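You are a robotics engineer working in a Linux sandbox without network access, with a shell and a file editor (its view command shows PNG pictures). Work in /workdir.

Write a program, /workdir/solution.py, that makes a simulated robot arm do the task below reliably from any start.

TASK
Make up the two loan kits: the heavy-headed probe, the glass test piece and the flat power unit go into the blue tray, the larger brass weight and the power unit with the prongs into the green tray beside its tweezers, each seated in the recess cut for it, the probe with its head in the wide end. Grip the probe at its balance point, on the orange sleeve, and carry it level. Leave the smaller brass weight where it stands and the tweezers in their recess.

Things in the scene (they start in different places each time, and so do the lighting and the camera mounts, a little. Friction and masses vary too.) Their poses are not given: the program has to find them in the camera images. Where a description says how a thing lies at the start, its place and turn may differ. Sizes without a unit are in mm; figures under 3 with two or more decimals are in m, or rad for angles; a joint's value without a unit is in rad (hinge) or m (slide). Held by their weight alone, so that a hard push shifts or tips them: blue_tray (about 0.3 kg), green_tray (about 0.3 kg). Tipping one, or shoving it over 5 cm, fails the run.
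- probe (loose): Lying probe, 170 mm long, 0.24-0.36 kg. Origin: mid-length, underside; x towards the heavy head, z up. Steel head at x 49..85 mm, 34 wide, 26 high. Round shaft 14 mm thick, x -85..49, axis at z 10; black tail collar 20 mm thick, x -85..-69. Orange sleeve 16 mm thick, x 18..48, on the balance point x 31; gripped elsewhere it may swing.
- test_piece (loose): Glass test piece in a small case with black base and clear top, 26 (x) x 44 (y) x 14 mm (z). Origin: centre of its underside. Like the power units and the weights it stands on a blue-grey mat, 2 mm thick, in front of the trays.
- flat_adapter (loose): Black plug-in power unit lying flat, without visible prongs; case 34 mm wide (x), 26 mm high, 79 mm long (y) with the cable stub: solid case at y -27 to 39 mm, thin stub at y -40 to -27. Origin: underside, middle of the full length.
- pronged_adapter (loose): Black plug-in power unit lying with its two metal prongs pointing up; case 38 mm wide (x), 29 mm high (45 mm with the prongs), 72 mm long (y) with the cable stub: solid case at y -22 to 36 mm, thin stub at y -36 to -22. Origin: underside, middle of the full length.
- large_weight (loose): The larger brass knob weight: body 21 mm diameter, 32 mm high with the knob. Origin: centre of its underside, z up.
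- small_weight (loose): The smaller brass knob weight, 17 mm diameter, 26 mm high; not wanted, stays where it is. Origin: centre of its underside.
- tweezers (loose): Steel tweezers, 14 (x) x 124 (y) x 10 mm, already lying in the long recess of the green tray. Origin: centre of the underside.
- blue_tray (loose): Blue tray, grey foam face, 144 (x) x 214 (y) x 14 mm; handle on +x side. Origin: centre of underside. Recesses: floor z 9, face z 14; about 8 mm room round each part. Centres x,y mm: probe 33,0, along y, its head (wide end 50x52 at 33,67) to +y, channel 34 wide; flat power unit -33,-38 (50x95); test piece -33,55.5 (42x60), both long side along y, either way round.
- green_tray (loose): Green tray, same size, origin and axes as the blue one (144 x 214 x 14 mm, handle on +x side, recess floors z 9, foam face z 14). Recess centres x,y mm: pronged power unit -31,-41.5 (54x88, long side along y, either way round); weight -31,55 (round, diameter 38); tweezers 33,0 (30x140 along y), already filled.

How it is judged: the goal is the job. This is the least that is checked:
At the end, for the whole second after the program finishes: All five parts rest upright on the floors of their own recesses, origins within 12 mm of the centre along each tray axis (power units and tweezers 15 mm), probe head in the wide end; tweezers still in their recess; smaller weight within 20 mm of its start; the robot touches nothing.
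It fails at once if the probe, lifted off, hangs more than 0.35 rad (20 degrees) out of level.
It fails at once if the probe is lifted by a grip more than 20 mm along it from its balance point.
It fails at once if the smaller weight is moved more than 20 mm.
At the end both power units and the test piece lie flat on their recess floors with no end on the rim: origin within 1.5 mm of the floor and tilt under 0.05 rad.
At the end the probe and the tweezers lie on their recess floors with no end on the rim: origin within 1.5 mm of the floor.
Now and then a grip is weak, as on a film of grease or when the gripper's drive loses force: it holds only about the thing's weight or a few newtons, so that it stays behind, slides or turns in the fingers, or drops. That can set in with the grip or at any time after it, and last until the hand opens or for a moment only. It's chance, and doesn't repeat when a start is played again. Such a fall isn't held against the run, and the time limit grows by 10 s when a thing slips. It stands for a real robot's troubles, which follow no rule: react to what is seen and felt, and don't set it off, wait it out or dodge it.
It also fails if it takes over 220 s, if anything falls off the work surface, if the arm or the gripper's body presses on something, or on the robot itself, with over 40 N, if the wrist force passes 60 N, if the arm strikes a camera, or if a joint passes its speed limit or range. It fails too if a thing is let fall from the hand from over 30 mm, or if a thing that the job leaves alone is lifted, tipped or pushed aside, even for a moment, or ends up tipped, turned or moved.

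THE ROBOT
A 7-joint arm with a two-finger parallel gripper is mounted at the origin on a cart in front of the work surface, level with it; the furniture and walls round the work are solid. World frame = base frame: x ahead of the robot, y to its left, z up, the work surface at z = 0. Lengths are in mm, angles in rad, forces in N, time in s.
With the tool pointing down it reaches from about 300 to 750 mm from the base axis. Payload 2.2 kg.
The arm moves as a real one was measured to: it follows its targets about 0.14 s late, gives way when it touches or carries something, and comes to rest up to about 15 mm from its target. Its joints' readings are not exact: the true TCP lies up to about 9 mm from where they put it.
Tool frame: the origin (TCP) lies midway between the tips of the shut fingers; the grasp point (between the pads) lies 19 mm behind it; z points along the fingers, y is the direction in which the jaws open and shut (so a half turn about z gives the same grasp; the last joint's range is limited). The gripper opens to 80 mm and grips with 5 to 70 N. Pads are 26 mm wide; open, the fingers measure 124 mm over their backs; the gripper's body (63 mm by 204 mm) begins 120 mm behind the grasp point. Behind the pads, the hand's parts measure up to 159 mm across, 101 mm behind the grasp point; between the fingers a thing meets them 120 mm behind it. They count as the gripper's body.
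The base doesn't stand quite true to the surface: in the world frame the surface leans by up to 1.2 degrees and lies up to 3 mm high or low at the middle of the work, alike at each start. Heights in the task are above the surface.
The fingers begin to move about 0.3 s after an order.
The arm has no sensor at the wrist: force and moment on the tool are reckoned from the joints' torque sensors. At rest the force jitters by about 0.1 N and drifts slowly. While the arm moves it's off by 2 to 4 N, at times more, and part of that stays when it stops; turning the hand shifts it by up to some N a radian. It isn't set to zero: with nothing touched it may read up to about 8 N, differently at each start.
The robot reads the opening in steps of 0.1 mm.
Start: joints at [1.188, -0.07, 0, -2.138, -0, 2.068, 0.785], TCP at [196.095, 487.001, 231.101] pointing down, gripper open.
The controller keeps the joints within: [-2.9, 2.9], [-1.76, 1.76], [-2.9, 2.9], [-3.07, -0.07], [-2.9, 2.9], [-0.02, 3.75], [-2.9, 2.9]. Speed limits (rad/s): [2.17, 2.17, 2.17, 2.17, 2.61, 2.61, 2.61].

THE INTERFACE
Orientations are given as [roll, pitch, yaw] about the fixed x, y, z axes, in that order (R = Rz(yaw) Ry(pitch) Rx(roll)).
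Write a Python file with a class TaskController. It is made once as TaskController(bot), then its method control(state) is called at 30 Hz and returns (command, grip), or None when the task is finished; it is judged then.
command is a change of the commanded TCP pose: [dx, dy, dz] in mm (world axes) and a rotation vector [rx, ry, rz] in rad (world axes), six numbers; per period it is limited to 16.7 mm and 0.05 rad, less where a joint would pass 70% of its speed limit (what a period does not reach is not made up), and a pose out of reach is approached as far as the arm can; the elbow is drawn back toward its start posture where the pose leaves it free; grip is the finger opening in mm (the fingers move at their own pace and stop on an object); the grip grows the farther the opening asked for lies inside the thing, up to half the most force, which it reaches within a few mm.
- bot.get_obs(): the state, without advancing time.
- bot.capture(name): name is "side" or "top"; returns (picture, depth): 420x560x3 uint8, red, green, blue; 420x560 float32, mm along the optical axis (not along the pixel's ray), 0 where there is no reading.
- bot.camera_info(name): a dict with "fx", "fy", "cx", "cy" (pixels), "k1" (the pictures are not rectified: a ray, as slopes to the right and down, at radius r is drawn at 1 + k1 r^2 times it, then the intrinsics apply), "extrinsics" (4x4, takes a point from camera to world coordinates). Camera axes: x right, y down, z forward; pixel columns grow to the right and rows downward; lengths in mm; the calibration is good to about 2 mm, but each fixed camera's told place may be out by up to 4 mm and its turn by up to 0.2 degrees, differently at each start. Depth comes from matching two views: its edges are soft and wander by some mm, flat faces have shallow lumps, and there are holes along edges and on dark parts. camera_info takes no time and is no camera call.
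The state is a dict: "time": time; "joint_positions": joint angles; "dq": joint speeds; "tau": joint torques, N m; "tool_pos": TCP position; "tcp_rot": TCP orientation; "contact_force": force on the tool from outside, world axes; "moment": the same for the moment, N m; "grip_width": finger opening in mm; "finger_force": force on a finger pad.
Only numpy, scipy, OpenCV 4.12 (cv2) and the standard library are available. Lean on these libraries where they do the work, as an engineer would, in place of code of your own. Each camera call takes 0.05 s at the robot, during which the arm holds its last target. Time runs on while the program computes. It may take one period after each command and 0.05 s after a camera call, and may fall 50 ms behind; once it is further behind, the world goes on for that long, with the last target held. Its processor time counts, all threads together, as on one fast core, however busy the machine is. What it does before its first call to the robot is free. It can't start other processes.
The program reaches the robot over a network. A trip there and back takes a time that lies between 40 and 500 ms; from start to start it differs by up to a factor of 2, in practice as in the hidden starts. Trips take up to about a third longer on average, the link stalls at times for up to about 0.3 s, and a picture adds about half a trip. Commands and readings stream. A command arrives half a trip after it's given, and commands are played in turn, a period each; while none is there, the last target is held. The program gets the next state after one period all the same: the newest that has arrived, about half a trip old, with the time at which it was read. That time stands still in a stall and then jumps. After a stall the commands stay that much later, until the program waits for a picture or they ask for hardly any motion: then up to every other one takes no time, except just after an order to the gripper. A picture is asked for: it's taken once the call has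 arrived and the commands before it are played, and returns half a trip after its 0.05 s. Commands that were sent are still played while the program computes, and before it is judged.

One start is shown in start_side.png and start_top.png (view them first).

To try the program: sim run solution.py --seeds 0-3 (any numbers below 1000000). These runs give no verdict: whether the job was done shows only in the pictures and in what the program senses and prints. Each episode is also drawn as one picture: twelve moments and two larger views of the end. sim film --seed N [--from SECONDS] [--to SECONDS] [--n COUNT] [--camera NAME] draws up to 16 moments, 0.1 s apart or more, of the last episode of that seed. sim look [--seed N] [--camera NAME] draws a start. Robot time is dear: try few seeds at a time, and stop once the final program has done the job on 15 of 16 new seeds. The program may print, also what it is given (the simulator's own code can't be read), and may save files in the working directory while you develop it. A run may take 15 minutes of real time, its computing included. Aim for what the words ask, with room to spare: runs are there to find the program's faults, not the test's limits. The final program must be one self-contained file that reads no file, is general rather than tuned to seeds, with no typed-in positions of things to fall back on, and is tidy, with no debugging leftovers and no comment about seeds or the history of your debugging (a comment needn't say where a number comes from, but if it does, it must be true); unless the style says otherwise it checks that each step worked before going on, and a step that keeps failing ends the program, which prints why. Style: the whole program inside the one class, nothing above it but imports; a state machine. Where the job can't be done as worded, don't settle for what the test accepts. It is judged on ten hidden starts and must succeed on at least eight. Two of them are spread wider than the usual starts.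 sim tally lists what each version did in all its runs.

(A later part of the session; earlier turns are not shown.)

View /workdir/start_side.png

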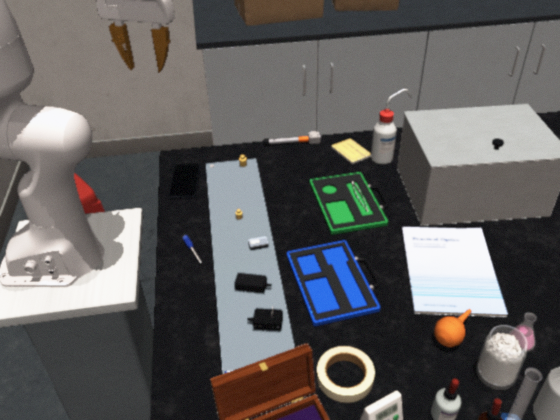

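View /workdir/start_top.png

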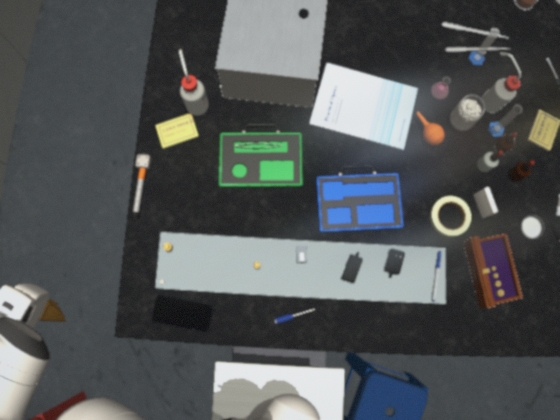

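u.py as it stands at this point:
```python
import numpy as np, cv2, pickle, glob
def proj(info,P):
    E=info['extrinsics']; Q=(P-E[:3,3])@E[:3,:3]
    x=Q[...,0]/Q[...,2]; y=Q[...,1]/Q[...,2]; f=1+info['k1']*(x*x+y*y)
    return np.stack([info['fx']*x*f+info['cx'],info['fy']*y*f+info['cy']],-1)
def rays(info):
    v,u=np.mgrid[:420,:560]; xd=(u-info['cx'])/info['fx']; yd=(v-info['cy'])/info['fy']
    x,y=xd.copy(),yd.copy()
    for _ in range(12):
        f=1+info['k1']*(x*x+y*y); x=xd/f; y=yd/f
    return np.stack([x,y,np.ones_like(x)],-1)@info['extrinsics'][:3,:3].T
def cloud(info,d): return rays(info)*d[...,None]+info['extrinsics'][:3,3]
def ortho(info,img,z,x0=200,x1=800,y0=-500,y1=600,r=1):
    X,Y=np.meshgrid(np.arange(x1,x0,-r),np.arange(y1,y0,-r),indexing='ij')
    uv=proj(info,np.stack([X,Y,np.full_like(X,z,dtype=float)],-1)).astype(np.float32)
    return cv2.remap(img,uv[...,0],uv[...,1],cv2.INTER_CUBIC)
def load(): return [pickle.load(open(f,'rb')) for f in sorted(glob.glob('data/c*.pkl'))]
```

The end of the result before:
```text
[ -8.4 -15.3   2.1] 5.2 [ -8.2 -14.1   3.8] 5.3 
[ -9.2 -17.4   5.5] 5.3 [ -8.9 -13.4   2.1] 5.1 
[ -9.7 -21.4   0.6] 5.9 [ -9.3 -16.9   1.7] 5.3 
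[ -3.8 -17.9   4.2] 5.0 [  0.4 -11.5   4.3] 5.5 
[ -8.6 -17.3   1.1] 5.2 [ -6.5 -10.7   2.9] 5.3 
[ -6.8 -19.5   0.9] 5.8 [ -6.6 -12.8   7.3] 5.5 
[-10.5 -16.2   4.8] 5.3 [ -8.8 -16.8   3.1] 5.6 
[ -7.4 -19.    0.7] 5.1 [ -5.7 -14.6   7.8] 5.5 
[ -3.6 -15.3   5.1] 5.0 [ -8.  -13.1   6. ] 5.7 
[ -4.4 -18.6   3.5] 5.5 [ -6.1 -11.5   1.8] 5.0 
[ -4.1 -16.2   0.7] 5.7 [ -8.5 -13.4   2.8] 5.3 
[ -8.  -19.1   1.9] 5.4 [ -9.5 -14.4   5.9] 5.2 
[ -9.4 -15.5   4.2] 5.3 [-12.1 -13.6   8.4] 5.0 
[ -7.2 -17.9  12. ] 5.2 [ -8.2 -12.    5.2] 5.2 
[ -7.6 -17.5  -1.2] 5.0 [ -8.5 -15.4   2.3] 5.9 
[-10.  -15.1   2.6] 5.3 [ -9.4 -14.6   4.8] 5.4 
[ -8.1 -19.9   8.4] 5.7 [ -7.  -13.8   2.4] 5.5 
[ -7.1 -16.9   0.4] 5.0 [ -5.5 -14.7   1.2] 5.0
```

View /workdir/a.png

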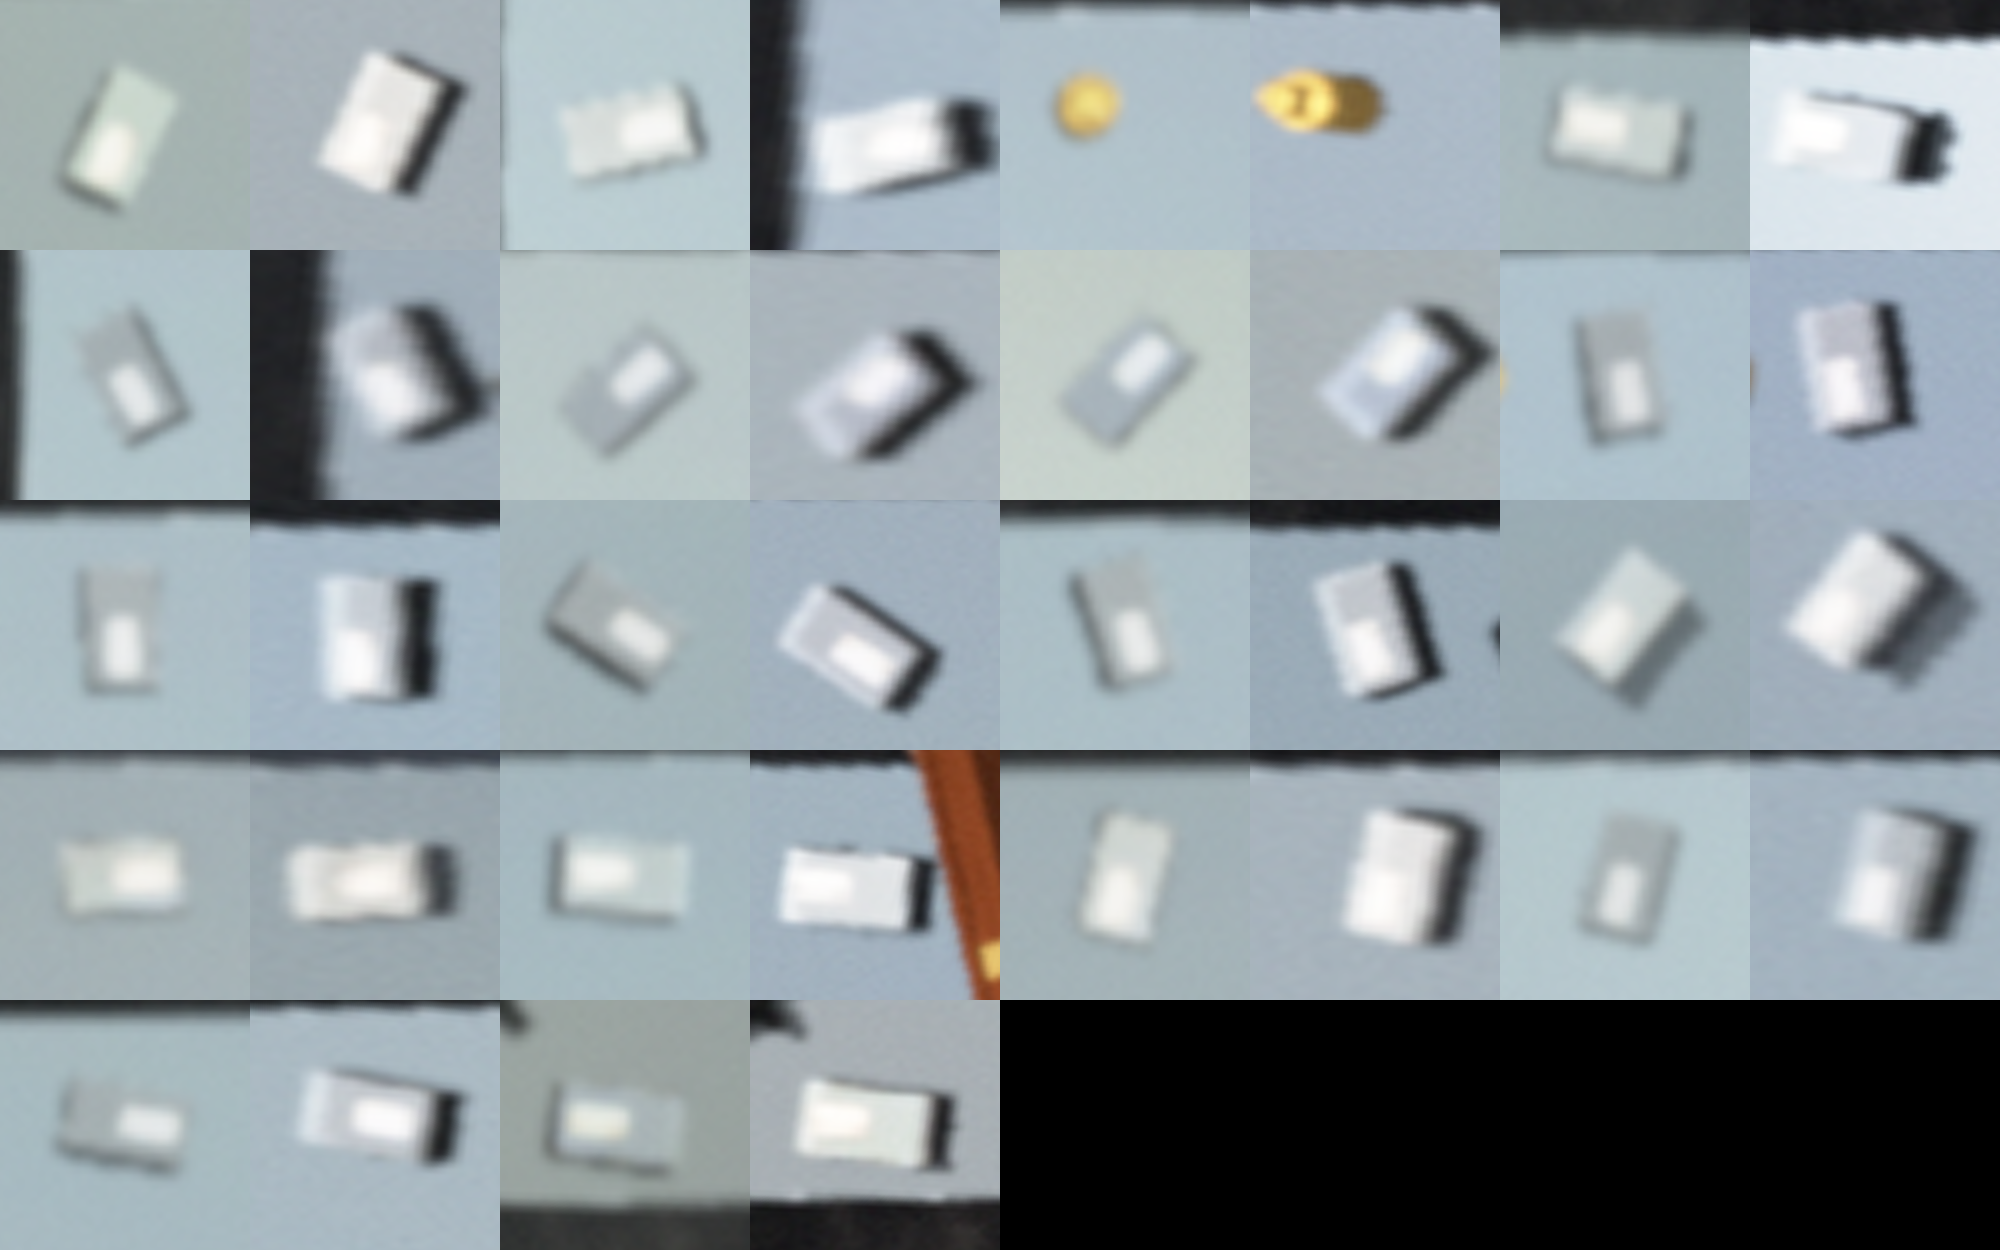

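```bash
cd /workdir; cat > solution.py <<'E'
from collections import deque

import cv2
import numpy as np
from scipy import ndimage, optimize
from scipy.spatial.transform import Rotation


class TaskController:
    """Packs the two loan kits.

    A state machine: each state_* method is a generator that yields one command per period and
    returns the name of the next state.

        survey -> calibrate -> choose -> approach -> grip -> lift -> carry -> seat -> release
                                 ^                                                      |
                                 +------------------------ inspect <--------------------+

    Things are located on a map of the work surface as the top camera sees it. A pose on the map
    is (x, y, yaw), with yaw along the thing's long axis. The map is tied to the arm's own
    readings by touching the surface while the side camera watches the finger tips.
    """

    RATE = 30
    TIME_LIMIT = 220.0
    LAG = 0.6                   # s from giving a command to reading its effect
    MAX_TRIES = 4               # per part
    AREA = (260, 790, -420, 520)    # x and y range of the map
    CELL = 2.0                  # mm per map cell
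    MAT, FLOOR, FACE = 2.0, 9.0, 14.0   # heights of the mat, recess floors and foam faces

    # Outlines are lists of boxes (x0, x1, y0, y1) and discs (x, y, radius).
    RECESSES = {
        "blue": [(16, 50, -93, 93), (8, 58, 41, 93), (-58, -8, -85.5, 9.5), (-54, -12, 25.5, 85.5)],
        "green": [(-58, -4, -85.5, 2.5), (-31, 55, 19), (18, 48, -70, 70)],
    }
    TRAY = [(-72, 72, -107, 107)]
    FOAM = [(-67, 67, -102, 102)]

    # outline, height: the part's extent, x along its long axis. width: between the pads.
    # hold: where along the part it is gripped. tips: how far above its underside the tips are.
    # slot: centre of its recess in the tray. room: play in the recess, along and across.
    # looks: what is matched, as (camera, cue, outline, height above the underside, weight).
    PARTS = {
        "probe": dict(
            outline=[(49, 85, -17, 17), (-85, 49, -10, 10)], height=26, width=16, hold=31, tips=5,
            tray="blue", slot=(33, 0), room=(8, 7),
            looks=[("top", "bright", [(49, 85, -17, 17), (-69, 49, -7.5, 7.5)], 13, 1.0),
                   ("top", "orange", [(18, 48, -8, 8)], 11, 1.0)]),
        "large weight": dict(
            outline=[(0, 0, 10.5)], height=32, width=21, hold=0, tips=6,
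            tray="green", slot=(-31, 55), room=(8, 8),
            looks=[("top", "brass", [(0, 0, 10.5)], 14, 1.0)]),
        "test piece": dict(
            outline=[(-22, 22, -13, 13)], height=14, width=26, hold=0, tips=5.5,
            tray="blue", slot=(-33, 55.5), room=(8, 8),
            looks=[("top", "white", [(-3, 18, -6, 6)], 13, 1.0),
                   ("side", "white", [(-22, 22, -13, 13)], 12, 0.7),
                   ("top", "tall", [(-22, 22, -13, 13)], 10, 1.0)]),
        "flat power unit": dict(
            outline=[(-27, 39, -17, 17), (-40, -27, -4, 4)], height=26, width=34, hold=5, tips=8,
            tray="blue", slot=(-33, -38), room=(8, 8),
            looks=[("top", "dark", [(-27, 39, -17, 17), (-40, -27, -4, 4)], 13, 1.0),
                   ("top", "tall dark", [(-27, 39, -17, 17)], 20, 0.5)]),
        "pronged power unit": dict(
            outline=[(-22, 36, -19, 19), (-36, -22, -4, 4)], height=45, width=38, hold=6, tips=8,
            tray="green", slot=(-31, -41.5), room=(8, 8),
            looks=[("top", "dark", [(-22, 36, -19, 19), (-36, -22, -4, 4)], 14.5, 1.0),
                   ("top", "tall dark", [(-22, 36, -19, 19)], 22, 0.5)]),
        "small weight": dict(
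            outline=[(0, 0, 8.5)], height=26, tray=None,
            looks=[("top", "brass", [(0, 0, 8.5)], 12, 1.0)]),
    }

    def __init__(self, bot):
        self.bot = bot
        self.cameras = {name: bot.camera_info(name) for name in ("top", "side")}
        self.rays = {name: self.pixel_rays(info) for name, info in self.cameras.items()}
        x0, x1, y0, y1 = self.AREA
        self.grid = np.stack(np.meshgrid(np.arange(x0, x1, self.CELL), np.arange(y0, y1, self.CELL),
                                         indexing="ij"), axis=-1)
        self.plane = np.zeros(3)            # the surface as the cameras see it: z = plane . (x, y, 1)
        self.side_warp = np.eye(2, 3)       # map -> where the side camera puts that point
        self.cues = {}
        self.trays = {}
        self.poses = {}

    # ------------------------------------------------------------------ geometry

    @staticmethod
    def to_map(pose, points):
        c, s = np.cos(pose[2]), np.sin(pose[2])
        return np.asarray(points, float) @ np.array([[c, s], [-s, c]]) + pose[:2]

    @staticmethod
    def to_local(pose, points):
        c, s = np.cos(pose[2]), np.sin(pose[2])
        return (np.asarray(points, float) - pose[:2]) @ np.array([[c, -s], [s, c]])

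    @staticmethod
    def wrap(angle, period=2 * np.pi):
        return (angle + period / 2) % period - period / 2

    @staticmethod
    def distance(outline, points):
        """Distance from the points to an outline, negative inside it."""
        x, y = points[..., 0], points[..., 1]
        found = []
        for shape in outline:
            if len(shape) == 3:
                found.append(np.hypot(x - shape[0], y - shape[1]) - shape[2])
            else:
                dx = np.maximum(shape[0] - x, x - shape[1])
                dy = np.maximum(shape[2] - y, y - shape[3])
                found.append(np.hypot(dx.clip(0), dy.clip(0)) + np.maximum(dx, dy).clip(None, 0))
        return np.min(found, axis=0)

    @staticmethod
    def span(outline):
        """Radius of the circle about the origin that holds the outline."""
        return max(np.hypot(*s[:2]) + s[2] if len(s) == 3 else
                   np.hypot(max(-s[0], s[1]), max(-s[2], s[3])) for s in outline)

    @staticmethod
    def square(radius, step):
        ticks = np.arange(-int(radius / step), int(radius / step) + 1) * step
        return np.stack(np.meshgrid(ticks, ticks, indexing="ij"), axis=-1)

    def gap(self, outline, pose, points=None):
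        """Distance from map points (default: every cell) to an outline lying at the pose."""
        return self.distance(outline, self.to_local(pose, self.grid if points is None else points))

    def read_map(self, layer, points):
        cells = (np.asarray(points, float) - self.grid[0, 0]) / self.CELL
        return ndimage.map_coordinates(layer, cells.reshape(-1, 2).T, order=0,
                                       mode="nearest").reshape(cells.shape[:-1])

    def support(self, xy):
        """Height of what a thing at this place stands on."""
        for colour, pose in self.trays.items():
            if self.gap(self.TRAY, pose, xy) < 0:
                return self.FLOOR if self.gap(self.RECESSES[colour], pose, xy) < 0 else self.FACE
        return self.MAT if self.read_map(self.mat_depth, xy) > 0 else 0.0

    # ------------------------------------------------------------------ cameras

    @staticmethod
    def pixel_rays(info):
        """World direction of each pixel's ray, per mm of depth."""
        matrix = np.array([[info["fx"], 0, info["cx"]], [0, info["fy"], info["cy"]], [0, 0, 1]])
        pixels = np.mgrid[:420, :560][::-1].reshape(2, -1).T.astype(np.float32)
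        slopes = cv2.undistortPoints(pixels[:, None], matrix, np.array([info["k1"], 0, 0, 0]))
        rays = np.c_[slopes[:, 0], np.ones(len(pixels))] @ np.asarray(info["extrinsics"])[:3, :3].T
        return rays.reshape(420, 560, 3)

    def cloud(self, camera, depth):
        return self.rays[camera] * depth[..., None] + self.cameras[camera]["extrinsics"][:3, 3]

    def plane_z(self, xy):
        return xy @ self.plane[:2] + self.plane[2]

    def sample(self, camera, image, xy, height):
        """The image's values at map points that lie at the given height above the surface."""
        info = self.cameras[camera]
        if camera == "side":
            xy = xy @ self.side_warp[:, :2].T + self.side_warp[:, 2]
        world = np.concatenate([xy, (self.plane_z(xy) + height)[..., None]], axis=-1)
        seen = (world - info["extrinsics"][:3, 3]) @ info["extrinsics"][:3, :3]
        x, y = seen[..., 0] / seen[..., 2], seen[..., 1] / seen[..., 2]
        bend = 1 + info["k1"] * (x * x + y * y)
        rows, columns = info["fy"] * y * bend + info["cy"], info["fx"] * x * bend + info["cx"]
        return ndimage.map_coordinates(image, [rows, columns], order=1, mode="nearest")

    def shoot(self, camera, count):
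        """Mean picture and depth of several shots; depth is nan where there is no reading."""
        pictures, depths = zip(*(self.bot.capture(camera) for _ in range(count)))
        self.obs = self.bot.get_obs()
        readings = np.sum(np.array(depths) > 0, axis=0)
        depth = np.where(readings > 0, np.sum(depths, axis=0) / readings.clip(1), np.nan)
        return np.mean(pictures, axis=0).astype(np.float32), depth

    def fit_plane(self, camera, depth):
        points = self.cloud(camera, depth)[::3, ::3].reshape(-1, 3)
        x0, x1, y0, y1 = self.AREA
        points = points[(points[:, 0] > x0) & (points[:, 0] < x1) & (points[:, 1] > y0)
                        & (points[:, 1] < y1) & (np.abs(points[:, 2]) < 35)]
        design = np.c_[points[:, :2], np.ones(len(points))]
        keep = np.ones(len(points), bool)
        for band in (10, 7, 5, 4, 4, 4):
            plane = np.linalg.lstsq(design[keep], points[keep, 2], rcond=None)[0]
            keep = np.abs(design @ plane - points[:, 2]) < band
        return plane

    def heights(self, camera, depth):
        """Each pixel's height above the surface, with the holes filled from their neighbours."""
        nearest = ndimage.distance_transform_edt(np.isnan(depth), return_distances=False,
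                                                 return_indices=True)
        points = self.cloud(camera, depth[tuple(nearest)])
        plane = self.fit_plane(camera, depth)
        height = points[..., 2] - points[..., :2] @ plane[:2] - plane[2]
        return cv2.medianBlur(height.astype(np.float32), 3), points[..., :2]

    def find_mat(self, picture):
        """The mat is the largest pale patch; the map layer gives the distance inside its edge."""
        pale = self.sample("top", picture.min(axis=2), self.grid, self.MAT)
        level = cv2.threshold(pale.astype(np.uint8), 0, 255, cv2.THRESH_OTSU)[0]
        labels, _ = ndimage.label(ndimage.binary_opening(pale > level, iterations=6))
        patch = labels == 1 + np.argmax(np.bincount(labels.ravel())[1:])
        centre, (a, b), angle = cv2.minAreaRect(self.grid[patch].astype(np.float32))
        self.mat_depth = -self.gap([(-a / 2, a / 2, -b / 2, b / 2)], np.r_[centre, np.radians(angle)])

    def make_cues(self, camera, picture, depth):
        """Images with values from 0 to 1 that say how much each pixel looks like a material."""
        picture = picture.astype(np.float32)
        on_mat = self.grid[self.mat_depth > 10][::7]
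        mat = np.array([np.median(self.sample(camera, picture[..., c], on_mat, self.MAT))
                        for c in range(3)])
        red, green, blue = np.moveaxis(picture * (185 / mat.mean()), -1, 0).astype(np.float32)
        around = cv2.medianBlur(red.clip(0, 255).astype(np.uint8), 41).astype(np.float32)
        around = np.maximum(around, mat[0] * 185 / mat.mean() - 8)
        height, xy = self.heights(camera, depth)
        cues = {
            "blue": (blue - red - 20) / 130,
            "green": (green - np.maximum(red, blue) - 5) / 85,
            "orange": (red - green - 10) / 100,
            "brass": (np.minimum(red, green) - blue + 10 - 2 * (red - green - 55).clip(0)) / 100,
            "bright": (red - 60) / 140,
            "pale": (np.minimum(red, blue) - 40) / 130,
            "white": (red - around - 3 - 2 * (red - blue - 20).clip(0)) / 45,
            "dark": (140 - np.maximum(green, blue)) / 90,
            "tall": height / 30,
        }
        cues["tall dark"] = cues["dark"].clip(0, 1) * (height - 10) / 16
        self.cues[camera] = {name: cue.clip(0, 1) for name, cue in cues.items()}
        self.cues[camera]["height"] = height
        return height, xy

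    # ------------------------------------------------------------------ matching

    def edge_weights(self, outline, points, step, blur):
        """Weights that are positive just inside the outline and negative just outside it."""
        inside = (0.5 - self.distance(outline, points) / step).clip(0, 1)
        weights = inside - ndimage.gaussian_filter(inside, blur / step)
        return weights / np.sum(weights * inside)

    def search(self, looks, base, allowed, turns):
        """Best pose of a thing among the allowed cells, at the map's resolution."""
        window = ndimage.find_objects(ndimage.maximum_filter(allowed, 25).astype(int))[0]
        grid, allowed = self.grid[window], allowed[window]
        views = [self.sample(camera, self.cues[camera][cue], grid, base + height)
                 for camera, cue, _, height, _ in looks]
        points = self.square(max(self.span(look[2]) for look in looks) + 14, self.CELL)
        best, best_pose = -np.inf, None
        for yaw in np.arange(turns) * 2 * np.pi / turns:
            local = self.to_local(np.array([0, 0, yaw]), points)
            score = sum(cv2.filter2D(view, -1, weight * self.edge_weights(outline, local, self.CELL, 6),
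                                     borderType=cv2.BORDER_REPLICATE)
                        for view, (_, _, outline, _, weight) in zip(views, looks))
            cell = np.unravel_index(np.argmax(np.where(allowed, score, -np.inf)), score.shape)
            if score[cell] > best:
                best, best_pose = score[cell], np.r_[grid[cell], yaw]
        return best_pose

    def refine(self, looks, base, pose):
        """The best pose near the given one, and how well it matches (1 is perfect)."""
        layers = []
        for camera, cue, outline, height, weight in looks:
            points = self.square(self.span(outline) + 12, 1.5)
            weights = self.edge_weights(outline, points, 1.5, 4)
            keep = np.abs(weights) > 0.02 * weights.max()
            layers.append((camera, self.cues[camera][cue], points[keep], base + height,
                           weight * weights[keep]))

        def cost(trial):
            return -sum(self.sample(camera, cue, self.to_map(trial / scale, points), height) @ weights
                        for camera, cue, points, height, weights in layers)

        scale = np.array([1, 1, max(self.span(look[2]) for look in looks)])
        start = pose * scale
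        fit = optimize.minimize(cost, start, method="Nelder-Mead", options=dict(
            initial_simplex=np.vstack([start, start + 2 * np.eye(3)]), xatol=0.1, fatol=1e-3))
        return fit.x / scale, -fit.fun / sum(look[4] for look in looks)

    def tray_looks(self, colour):
        return [("top", colour, self.RECESSES[colour], (self.FLOOR + self.FACE) / 2, 1.0)]

    def rim_looks(self, colour):
        rim = [(-72, -67, -107, 107), (67, 72, -107, 107), (-72, 72, -107, -102), (-72, 72, 102, 107)]
        return [("top", colour, rim, self.FACE - 1, 1.0)]

    def find_tray(self, colour):
        tinted = self.sample("top", self.cues["top"][colour], self.grid, self.FACE) > 0.3
        labels, count = ndimage.label(ndimage.binary_fill_holes(ndimage.binary_closing(tinted, iterations=5)))
        if not count:
            return np.zeros(3), 0.0
        patch = labels == 1 + np.argmax(np.bincount(labels.ravel())[1:])
        centre, (a, b), angle = cv2.minAreaRect(self.grid[patch].astype(np.float32))
        yaw = np.radians(angle) + (np.pi / 2 if a > b else 0)
        return max((self.refine(self.tray_looks(colour), 0, np.r_[centre, self.wrap(yaw + turn)])
                    for turn in (0, np.pi)), key=lambda fit: fit[1])

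    def align_side_camera(self):
        """Fit side_warp so that both cameras put the mat's edges and the recesses alike."""
        inside = {colour: self.gap(self.FOAM, pose) < -2 for colour, pose in self.trays.items()}
        near_mat = self.mat_depth > -16
        clutter = np.zeros_like(near_mat)
        views = {}
        for camera, cues in self.cues.items():
            view = self.sample(camera, cues["pale"], self.grid, self.MAT) * near_mat
            for colour in inside:
                view += self.sample(camera, cues[colour], self.grid, (self.FLOOR + self.FACE) / 2) \
                    * ndimage.binary_dilation(inside[colour], iterations=8)
            views[camera] = view.astype(np.float32)
            clutter |= self.sample(camera, cues["height"], self.grid, self.MAT) > 11
        mask = (self.mat_depth > -12) & (self.mat_depth < 14) & ~ndimage.binary_dilation(clutter, iterations=5)
        mask |= inside["blue"] | inside["green"]
        warp = np.eye(2, 3, dtype=np.float32)
        for blur in (15, 3):
            match, warp = cv2.findTransformECC(
                views["side"], views["top"], warp, cv2.MOTION_AFFINE,
                (cv2.TERM_CRITERIA_COUNT | cv2.TERM_CRITERIA_EPS, 30, 1e-5), mask.astype(np.uint8), blur)
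        warp = cv2.invertAffineTransform(warp).astype(float)
        linear, origin = warp[::-1, 1::-1], self.grid[0, 0]
        self.side_warp = np.c_[linear, origin - linear @ origin + warp[::-1, 2] * self.CELL]
        return match

    def vacant(self, name):
        """Cells that none of the other parts lies on."""
        free = np.ones(self.grid.shape[:2], bool)
        for other, pose in self.poses.items():
            if other != name:
                free &= self.gap(self.PARTS[other]["outline"], pose) > 10
        return free

    def fit_part(self, name, pose):
        """Refine a part's pose, trying it both ways round."""
        part = self.PARTS[name]
        starts = [pose]
        if name in ("flat power unit", "pronged power unit"):
            starts.append(np.r_[self.to_map(pose, (2 * part["hold"], 0)), pose[2] + np.pi])
        if name == "test piece":
            starts += [np.r_[self.to_map(pose, (shift, 0)), pose[2] + np.pi] for shift in (0, 15)]
        return max((self.refine(part["looks"], self.support(start[:2]), start) for start in starts),
                   key=lambda fit: fit[1])

    def find_part(self, name, region):
        turns = 1 if "weight" in name else 48 if name == "probe" else 24
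        return self.fit_part(name, self.search(self.PARTS[name]["looks"], self.MAT,
                                               region & self.vacant(name), turns))

    def brass_size(self, pose):
        """Size of a weight from the brass both cameras see, relative to a large one standing there."""
        sizes = []
        for camera, info in self.cameras.items():
            eye = info["extrinsics"][:3, 3]
            slant = (pose[:2] - eye[:2]) / eye[2]
            points = self.square(40, 1.0)
            along = (points @ slant / (slant @ slant)).clip(-16, 16)
            close = np.linalg.norm(points - along[..., None] * slant, axis=-1) < 17
            brass = self.sample(camera, self.cues[camera]["brass"], points[close] + pose[:2], self.MAT + 14)
            area = np.sum(brass > 0.45 * np.percentile(brass, 90) + 0.55 * np.percentile(brass, 15))
            sizes.append(area / (np.pi * 10.5 ** 2 + 21 * 24 * np.linalg.norm(slant)))
        return np.mean(sizes)

    def swap(self, first, second):
        self.poses[first], self.poses[second] = self.poses[second], self.poses[first]

    def read_scene(self):
        """Find the surface, mat, trays and parts. Returns the match of each."""
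        shots = {camera: self.shoot(camera, 2) for camera in self.cameras}
        self.plane = np.mean([self.fit_plane(camera, shots[camera][1]) for camera in shots], axis=0)
        self.find_mat(shots["top"][0])
        self.make_cues("side", *shots["side"])
        self.map_obstacles(*self.make_cues("top", *shots["top"]))
        matches = {}
        for colour in self.RECESSES:
            self.trays[colour], matches[colour + " tray"] = self.find_tray(colour)
        self.side_warp = np.eye(2, 3)
        matches["view of the side camera"] = self.align_side_camera()
        self.poses = {}
        flat, pronged, large, small = "flat power unit", "pronged power unit", "large weight", "small weight"
        for name in ("probe", flat, pronged, large, small, "test piece"):
            region = self.mat_depth < 0 if name == "probe" else self.mat_depth > 0
            self.poses[name], matches[name] = self.find_part(name, region)
        crossed = {flat: self.fit_part(flat, self.poses[pronged]), pronged: self.fit_part(pronged, self.poses[flat])}
        self.dbg = (matches[flat] + matches[pronged] - crossed[flat][1] - crossed[pronged][1], self.brass_size(self.poses[large]), self.brass_size(self.poses[small]))
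        if crossed[flat][1] + crossed[pronged][1] > matches[flat] + matches[pronged]:
            for name in crossed:
                self.poses[name], matches[name] = crossed[name]
        if self.brass_size(self.poses[small]) > self.brass_size(self.poses[large]):
            self.swap(large, small)
            for name in (large, small):
                self.poses[name], matches[name] = self.fit_part(name, self.poses[name])
        return matches

    def map_obstacles(self, height, xy):
        """Map layer with the height of whatever the top camera sees standing on the surface."""
        cells = np.rint((xy - self.grid[0, 0]) / self.CELL).astype(int)
        keep = np.all((cells >= 0) & (cells < self.grid.shape[:2]), axis=-1) & (height < 220)
        self.relief = np.zeros(self.grid.shape[:2], np.float32)
        np.maximum.at(self.relief, tuple(cells[keep].T), height[keep])
        self.relief = ndimage.grey_closing(self.relief, 3)
E
cat > off.py <<'E'
from u import *
import time,sys
from solution import TaskController as T
np.set_printoptions(precision=2,suppress=True,linewidth=200)
class Bot:
    def __init__(s,d): s.d=d; s.n=0
    def camera_info(s,c): return s.d[c+'_info']
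    def capture(s,c): s.n+=1; return s.d[c][s.n%2]
    def get_obs(s): return s.d['st']
def draw(t,img,cam,name,r=60,k=2.4):
    p=t.poses[name]; part=t.PARTS[name]; pts=t.square(r,1/k)[::-1,::-1]+p[:2]
    h=t.support(p[:2])+part['looks'][0][3]
    im=np.stack([t.sample(cam,img[...,c].astype(np.float32),pts,h) for c in range(3)],-1).astype(np.uint8)
    im[np.abs(t.gap(part['outline'],p,pts))<.25]=(255,0,0); return cv2.resize(im,(200,200),interpolation=cv2.INTER_AREA)
if __name__=='__main__':
  rows=[]
  for d in load():
    t=T(Bot(d)); t0=time.process_time(); m=t.read_scene(); dt=time.process_time()-t0
    rim=[t.refine(t.rim_looks(c),0,t.trays[c])[0]-t.trays[c] for c in t.trays]
    sd=[t.refine([('side',)+t.tray_looks(c)[0][1:]],0,t.trays[c])[0]-t.trays[c] for c in t.trays]
    print('%.1f'%dt,np.array(list(m.values())),np.array(t.dbg),np.r_[rim[0][:2],rim[1][:2]],np.r_[sd[0][:2],sd[1][:2]],((t.side_warp[:,:2]-np.eye(2))*100).ravel())
    rows.append(np.hstack([draw(t,d['top'][0][0],'top',n,100 if n=='probe' else 50 if 'power' in n else 35) for n in t.PARTS]))
  n=len(rows)//2
  cv2.imwrite('a.png',np.hstack([np.vstack(rows[:n]),np.vstack(rows[n:2*n])])[...,::-1])
E
python3 off.py
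```

View /workdir/a.png

```text
2.9 [0.69 0.61 0.99 0.6  0.58 0.56 0.58 0.58 0.42] [0.23 0.92 0.67] [ 0.07 -0.09  0.08 -0.21] [ 0.2  -0.17  0.09 -0.17] [-0.19  0.09  0.21 -0.49]
3.2 [0.66 0.55 0.99 0.56 0.52 0.57 0.63 0.56 0.36] [0.23 0.87 0.64] [-0.19  0.23 -0.43  0.19] [ 0.09 -0.    0.28  0.35] [-0.57 -0.23 -0.01 -0.54]
3.0 [0.58 0.58 0.98 0.53 0.5  0.57 0.57 0.52 0.41] [0.21 0.84 0.59] [-0.18 -0.02 -0.23  0.08] [ 0.25 -0.22  0.11  0.38] [-0.74  0.25  0.21 -0.78]
2.9 [0.63 0.54 0.98 0.58 0.53 0.48 0.54 0.61 0.25] [0.21 0.94 0.63] [-0.1   0.97 -0.33  0.67] [ 0.14  0.75 -0.28 -0.74] [-0.15 -0.3   0.76 -0.33]
2.6 [0.67 0.59 0.99 0.53 0.5  0.56 0.63 0.59 0.38] [-0.21  0.83  0.55] [-0.09  0.28 -0.25 -0.01] [ 0.31  1.33 -0.01 -0.53] [ 0.08 -0.53  0.31 -0.02]
2.7 [0.64 0.58 0.98 0.53 0.53 0.56 0.56 0.54 0.31] [0.19 0.82 0.62] [-0.2  -0.1  -0.41 -0.02] [0.05 0.03 0.13 0.38] [ 0.21 -0.36  0.23  0.31]
2.6 [0.57 0.63 0.99 0.48 0.59 0.54 0.56 0.53 0.27] [0.21 0.86 0.63] [-0.34  0.13 -0.38 -0.03] [ 0.02  0.89  0.09 -0.25] [-0.56  0.01  0.34 -0.64]
2.5 [0.6  0.54 0.97 0.47 0.41 0.47 0.54 0.52 0.4 ] [-0.15  0.84  0.58] [ 0.02  0.11 -0.    0.13] [ 0.37  0.64  0.29 -0.17] [-0.56  0.37  0.15 -0.27]
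3.3 [0.69 0.62 0.99 0.51 0.52 0.59 0.58 0.56 0.44] [0.3  0.8  0.59] [-0.11 -0.01 -0.15 -0.14] [ 0.08 -0.1   0.17  0.16] [-0.44 -0.    0.03 -0.71]
2.7 [0.6  0.6  0.99 0.51 0.54 0.56 0.56 0.56 0.48] [0.28 0.86 0.6 ] [ 0.21 -0.03  0.08 -0.13] [ 0.05 -0.01  0.39 -0.18] [-0.23 -0.5   0.28 -0.06]
2.8 [0.64 0.56 0.98 0.52 0.5  0.54 0.6  0.55 0.5 ] [0.3  0.82 0.59] [-0.12 -0.16 -0.3   0.02] [ 0.18 -0.08  0.14  0.89] [-0.31 -0.59  0.2  -0.62]
2.8 [0.68 0.57 0.99 0.61 0.51 0.51 0.65 0.62 0.33] [0.14 0.87 0.59] [0.62 0.93 0.46 0.7 ] [ 0.31  1.06 -0.18 -0.41] [ 0.31 -0.33  0.36  0.3 ]
3.1 [0.63 0.51 0.99 0.58 0.49 0.47 0.58 0.52 0.35] [0.25 0.9  0.61] [-0.25 -0.12 -0.45 -0.31] [ 0.08  0.69  0.1  -0.31] [-0.2  -0.24 -0.19 -0.06]
3.2 [0.64 0.51 0.97 0.57 0.45 0.45 0.57 0.56 0.45] [0.17 0.87 0.59] [-0.14 -0.17 -0.24  0.28] [-0.02 -0.08  0.21  0.53] [-0.51 -0.15 -0.37 -0.5 ]
2.5 [0.68 0.62 0.99 0.6  0.52 0.58 0.6  0.64 0.38] [0.23 0.87 0.63] [-0.33 -0.28 -0.42 -0.34] [ 0.    0.    0.24 -0.24] [-0.33 -0.02  0.22 -0.31]
3.0 [0.58 0.51 0.97 0.47 0.49 0.48 0.55 0.52 0.34] [0.19 0.85 0.59] [-0.09 -0.18 -0.32 -0.4 ] [ 0.73  1.09  0.17 -0.1 ] [-0.71  0.19  0.02 -0.57]
2.8 [0.69 0.54 0.99 0.54 0.5  0.5  0.62 0.57 0.45] [0.11 0.92 0.56] [ 0.01 -0.09 -0.25 -0.16] [-0.12 -0.17  0.55  0.02] [-0.52 -0.16 -0.06 -0.47]
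2.7 [0.59 0.63 0.98 0.61 0.53 0.44 0.54 0.52 0.47] [0.25 0.96 0.68] [0.01 0.06 0.01 0.13] [ 0.25  0.59  0.09 -0.29] [-0.28 -0.19  0.62 -0.66]
```

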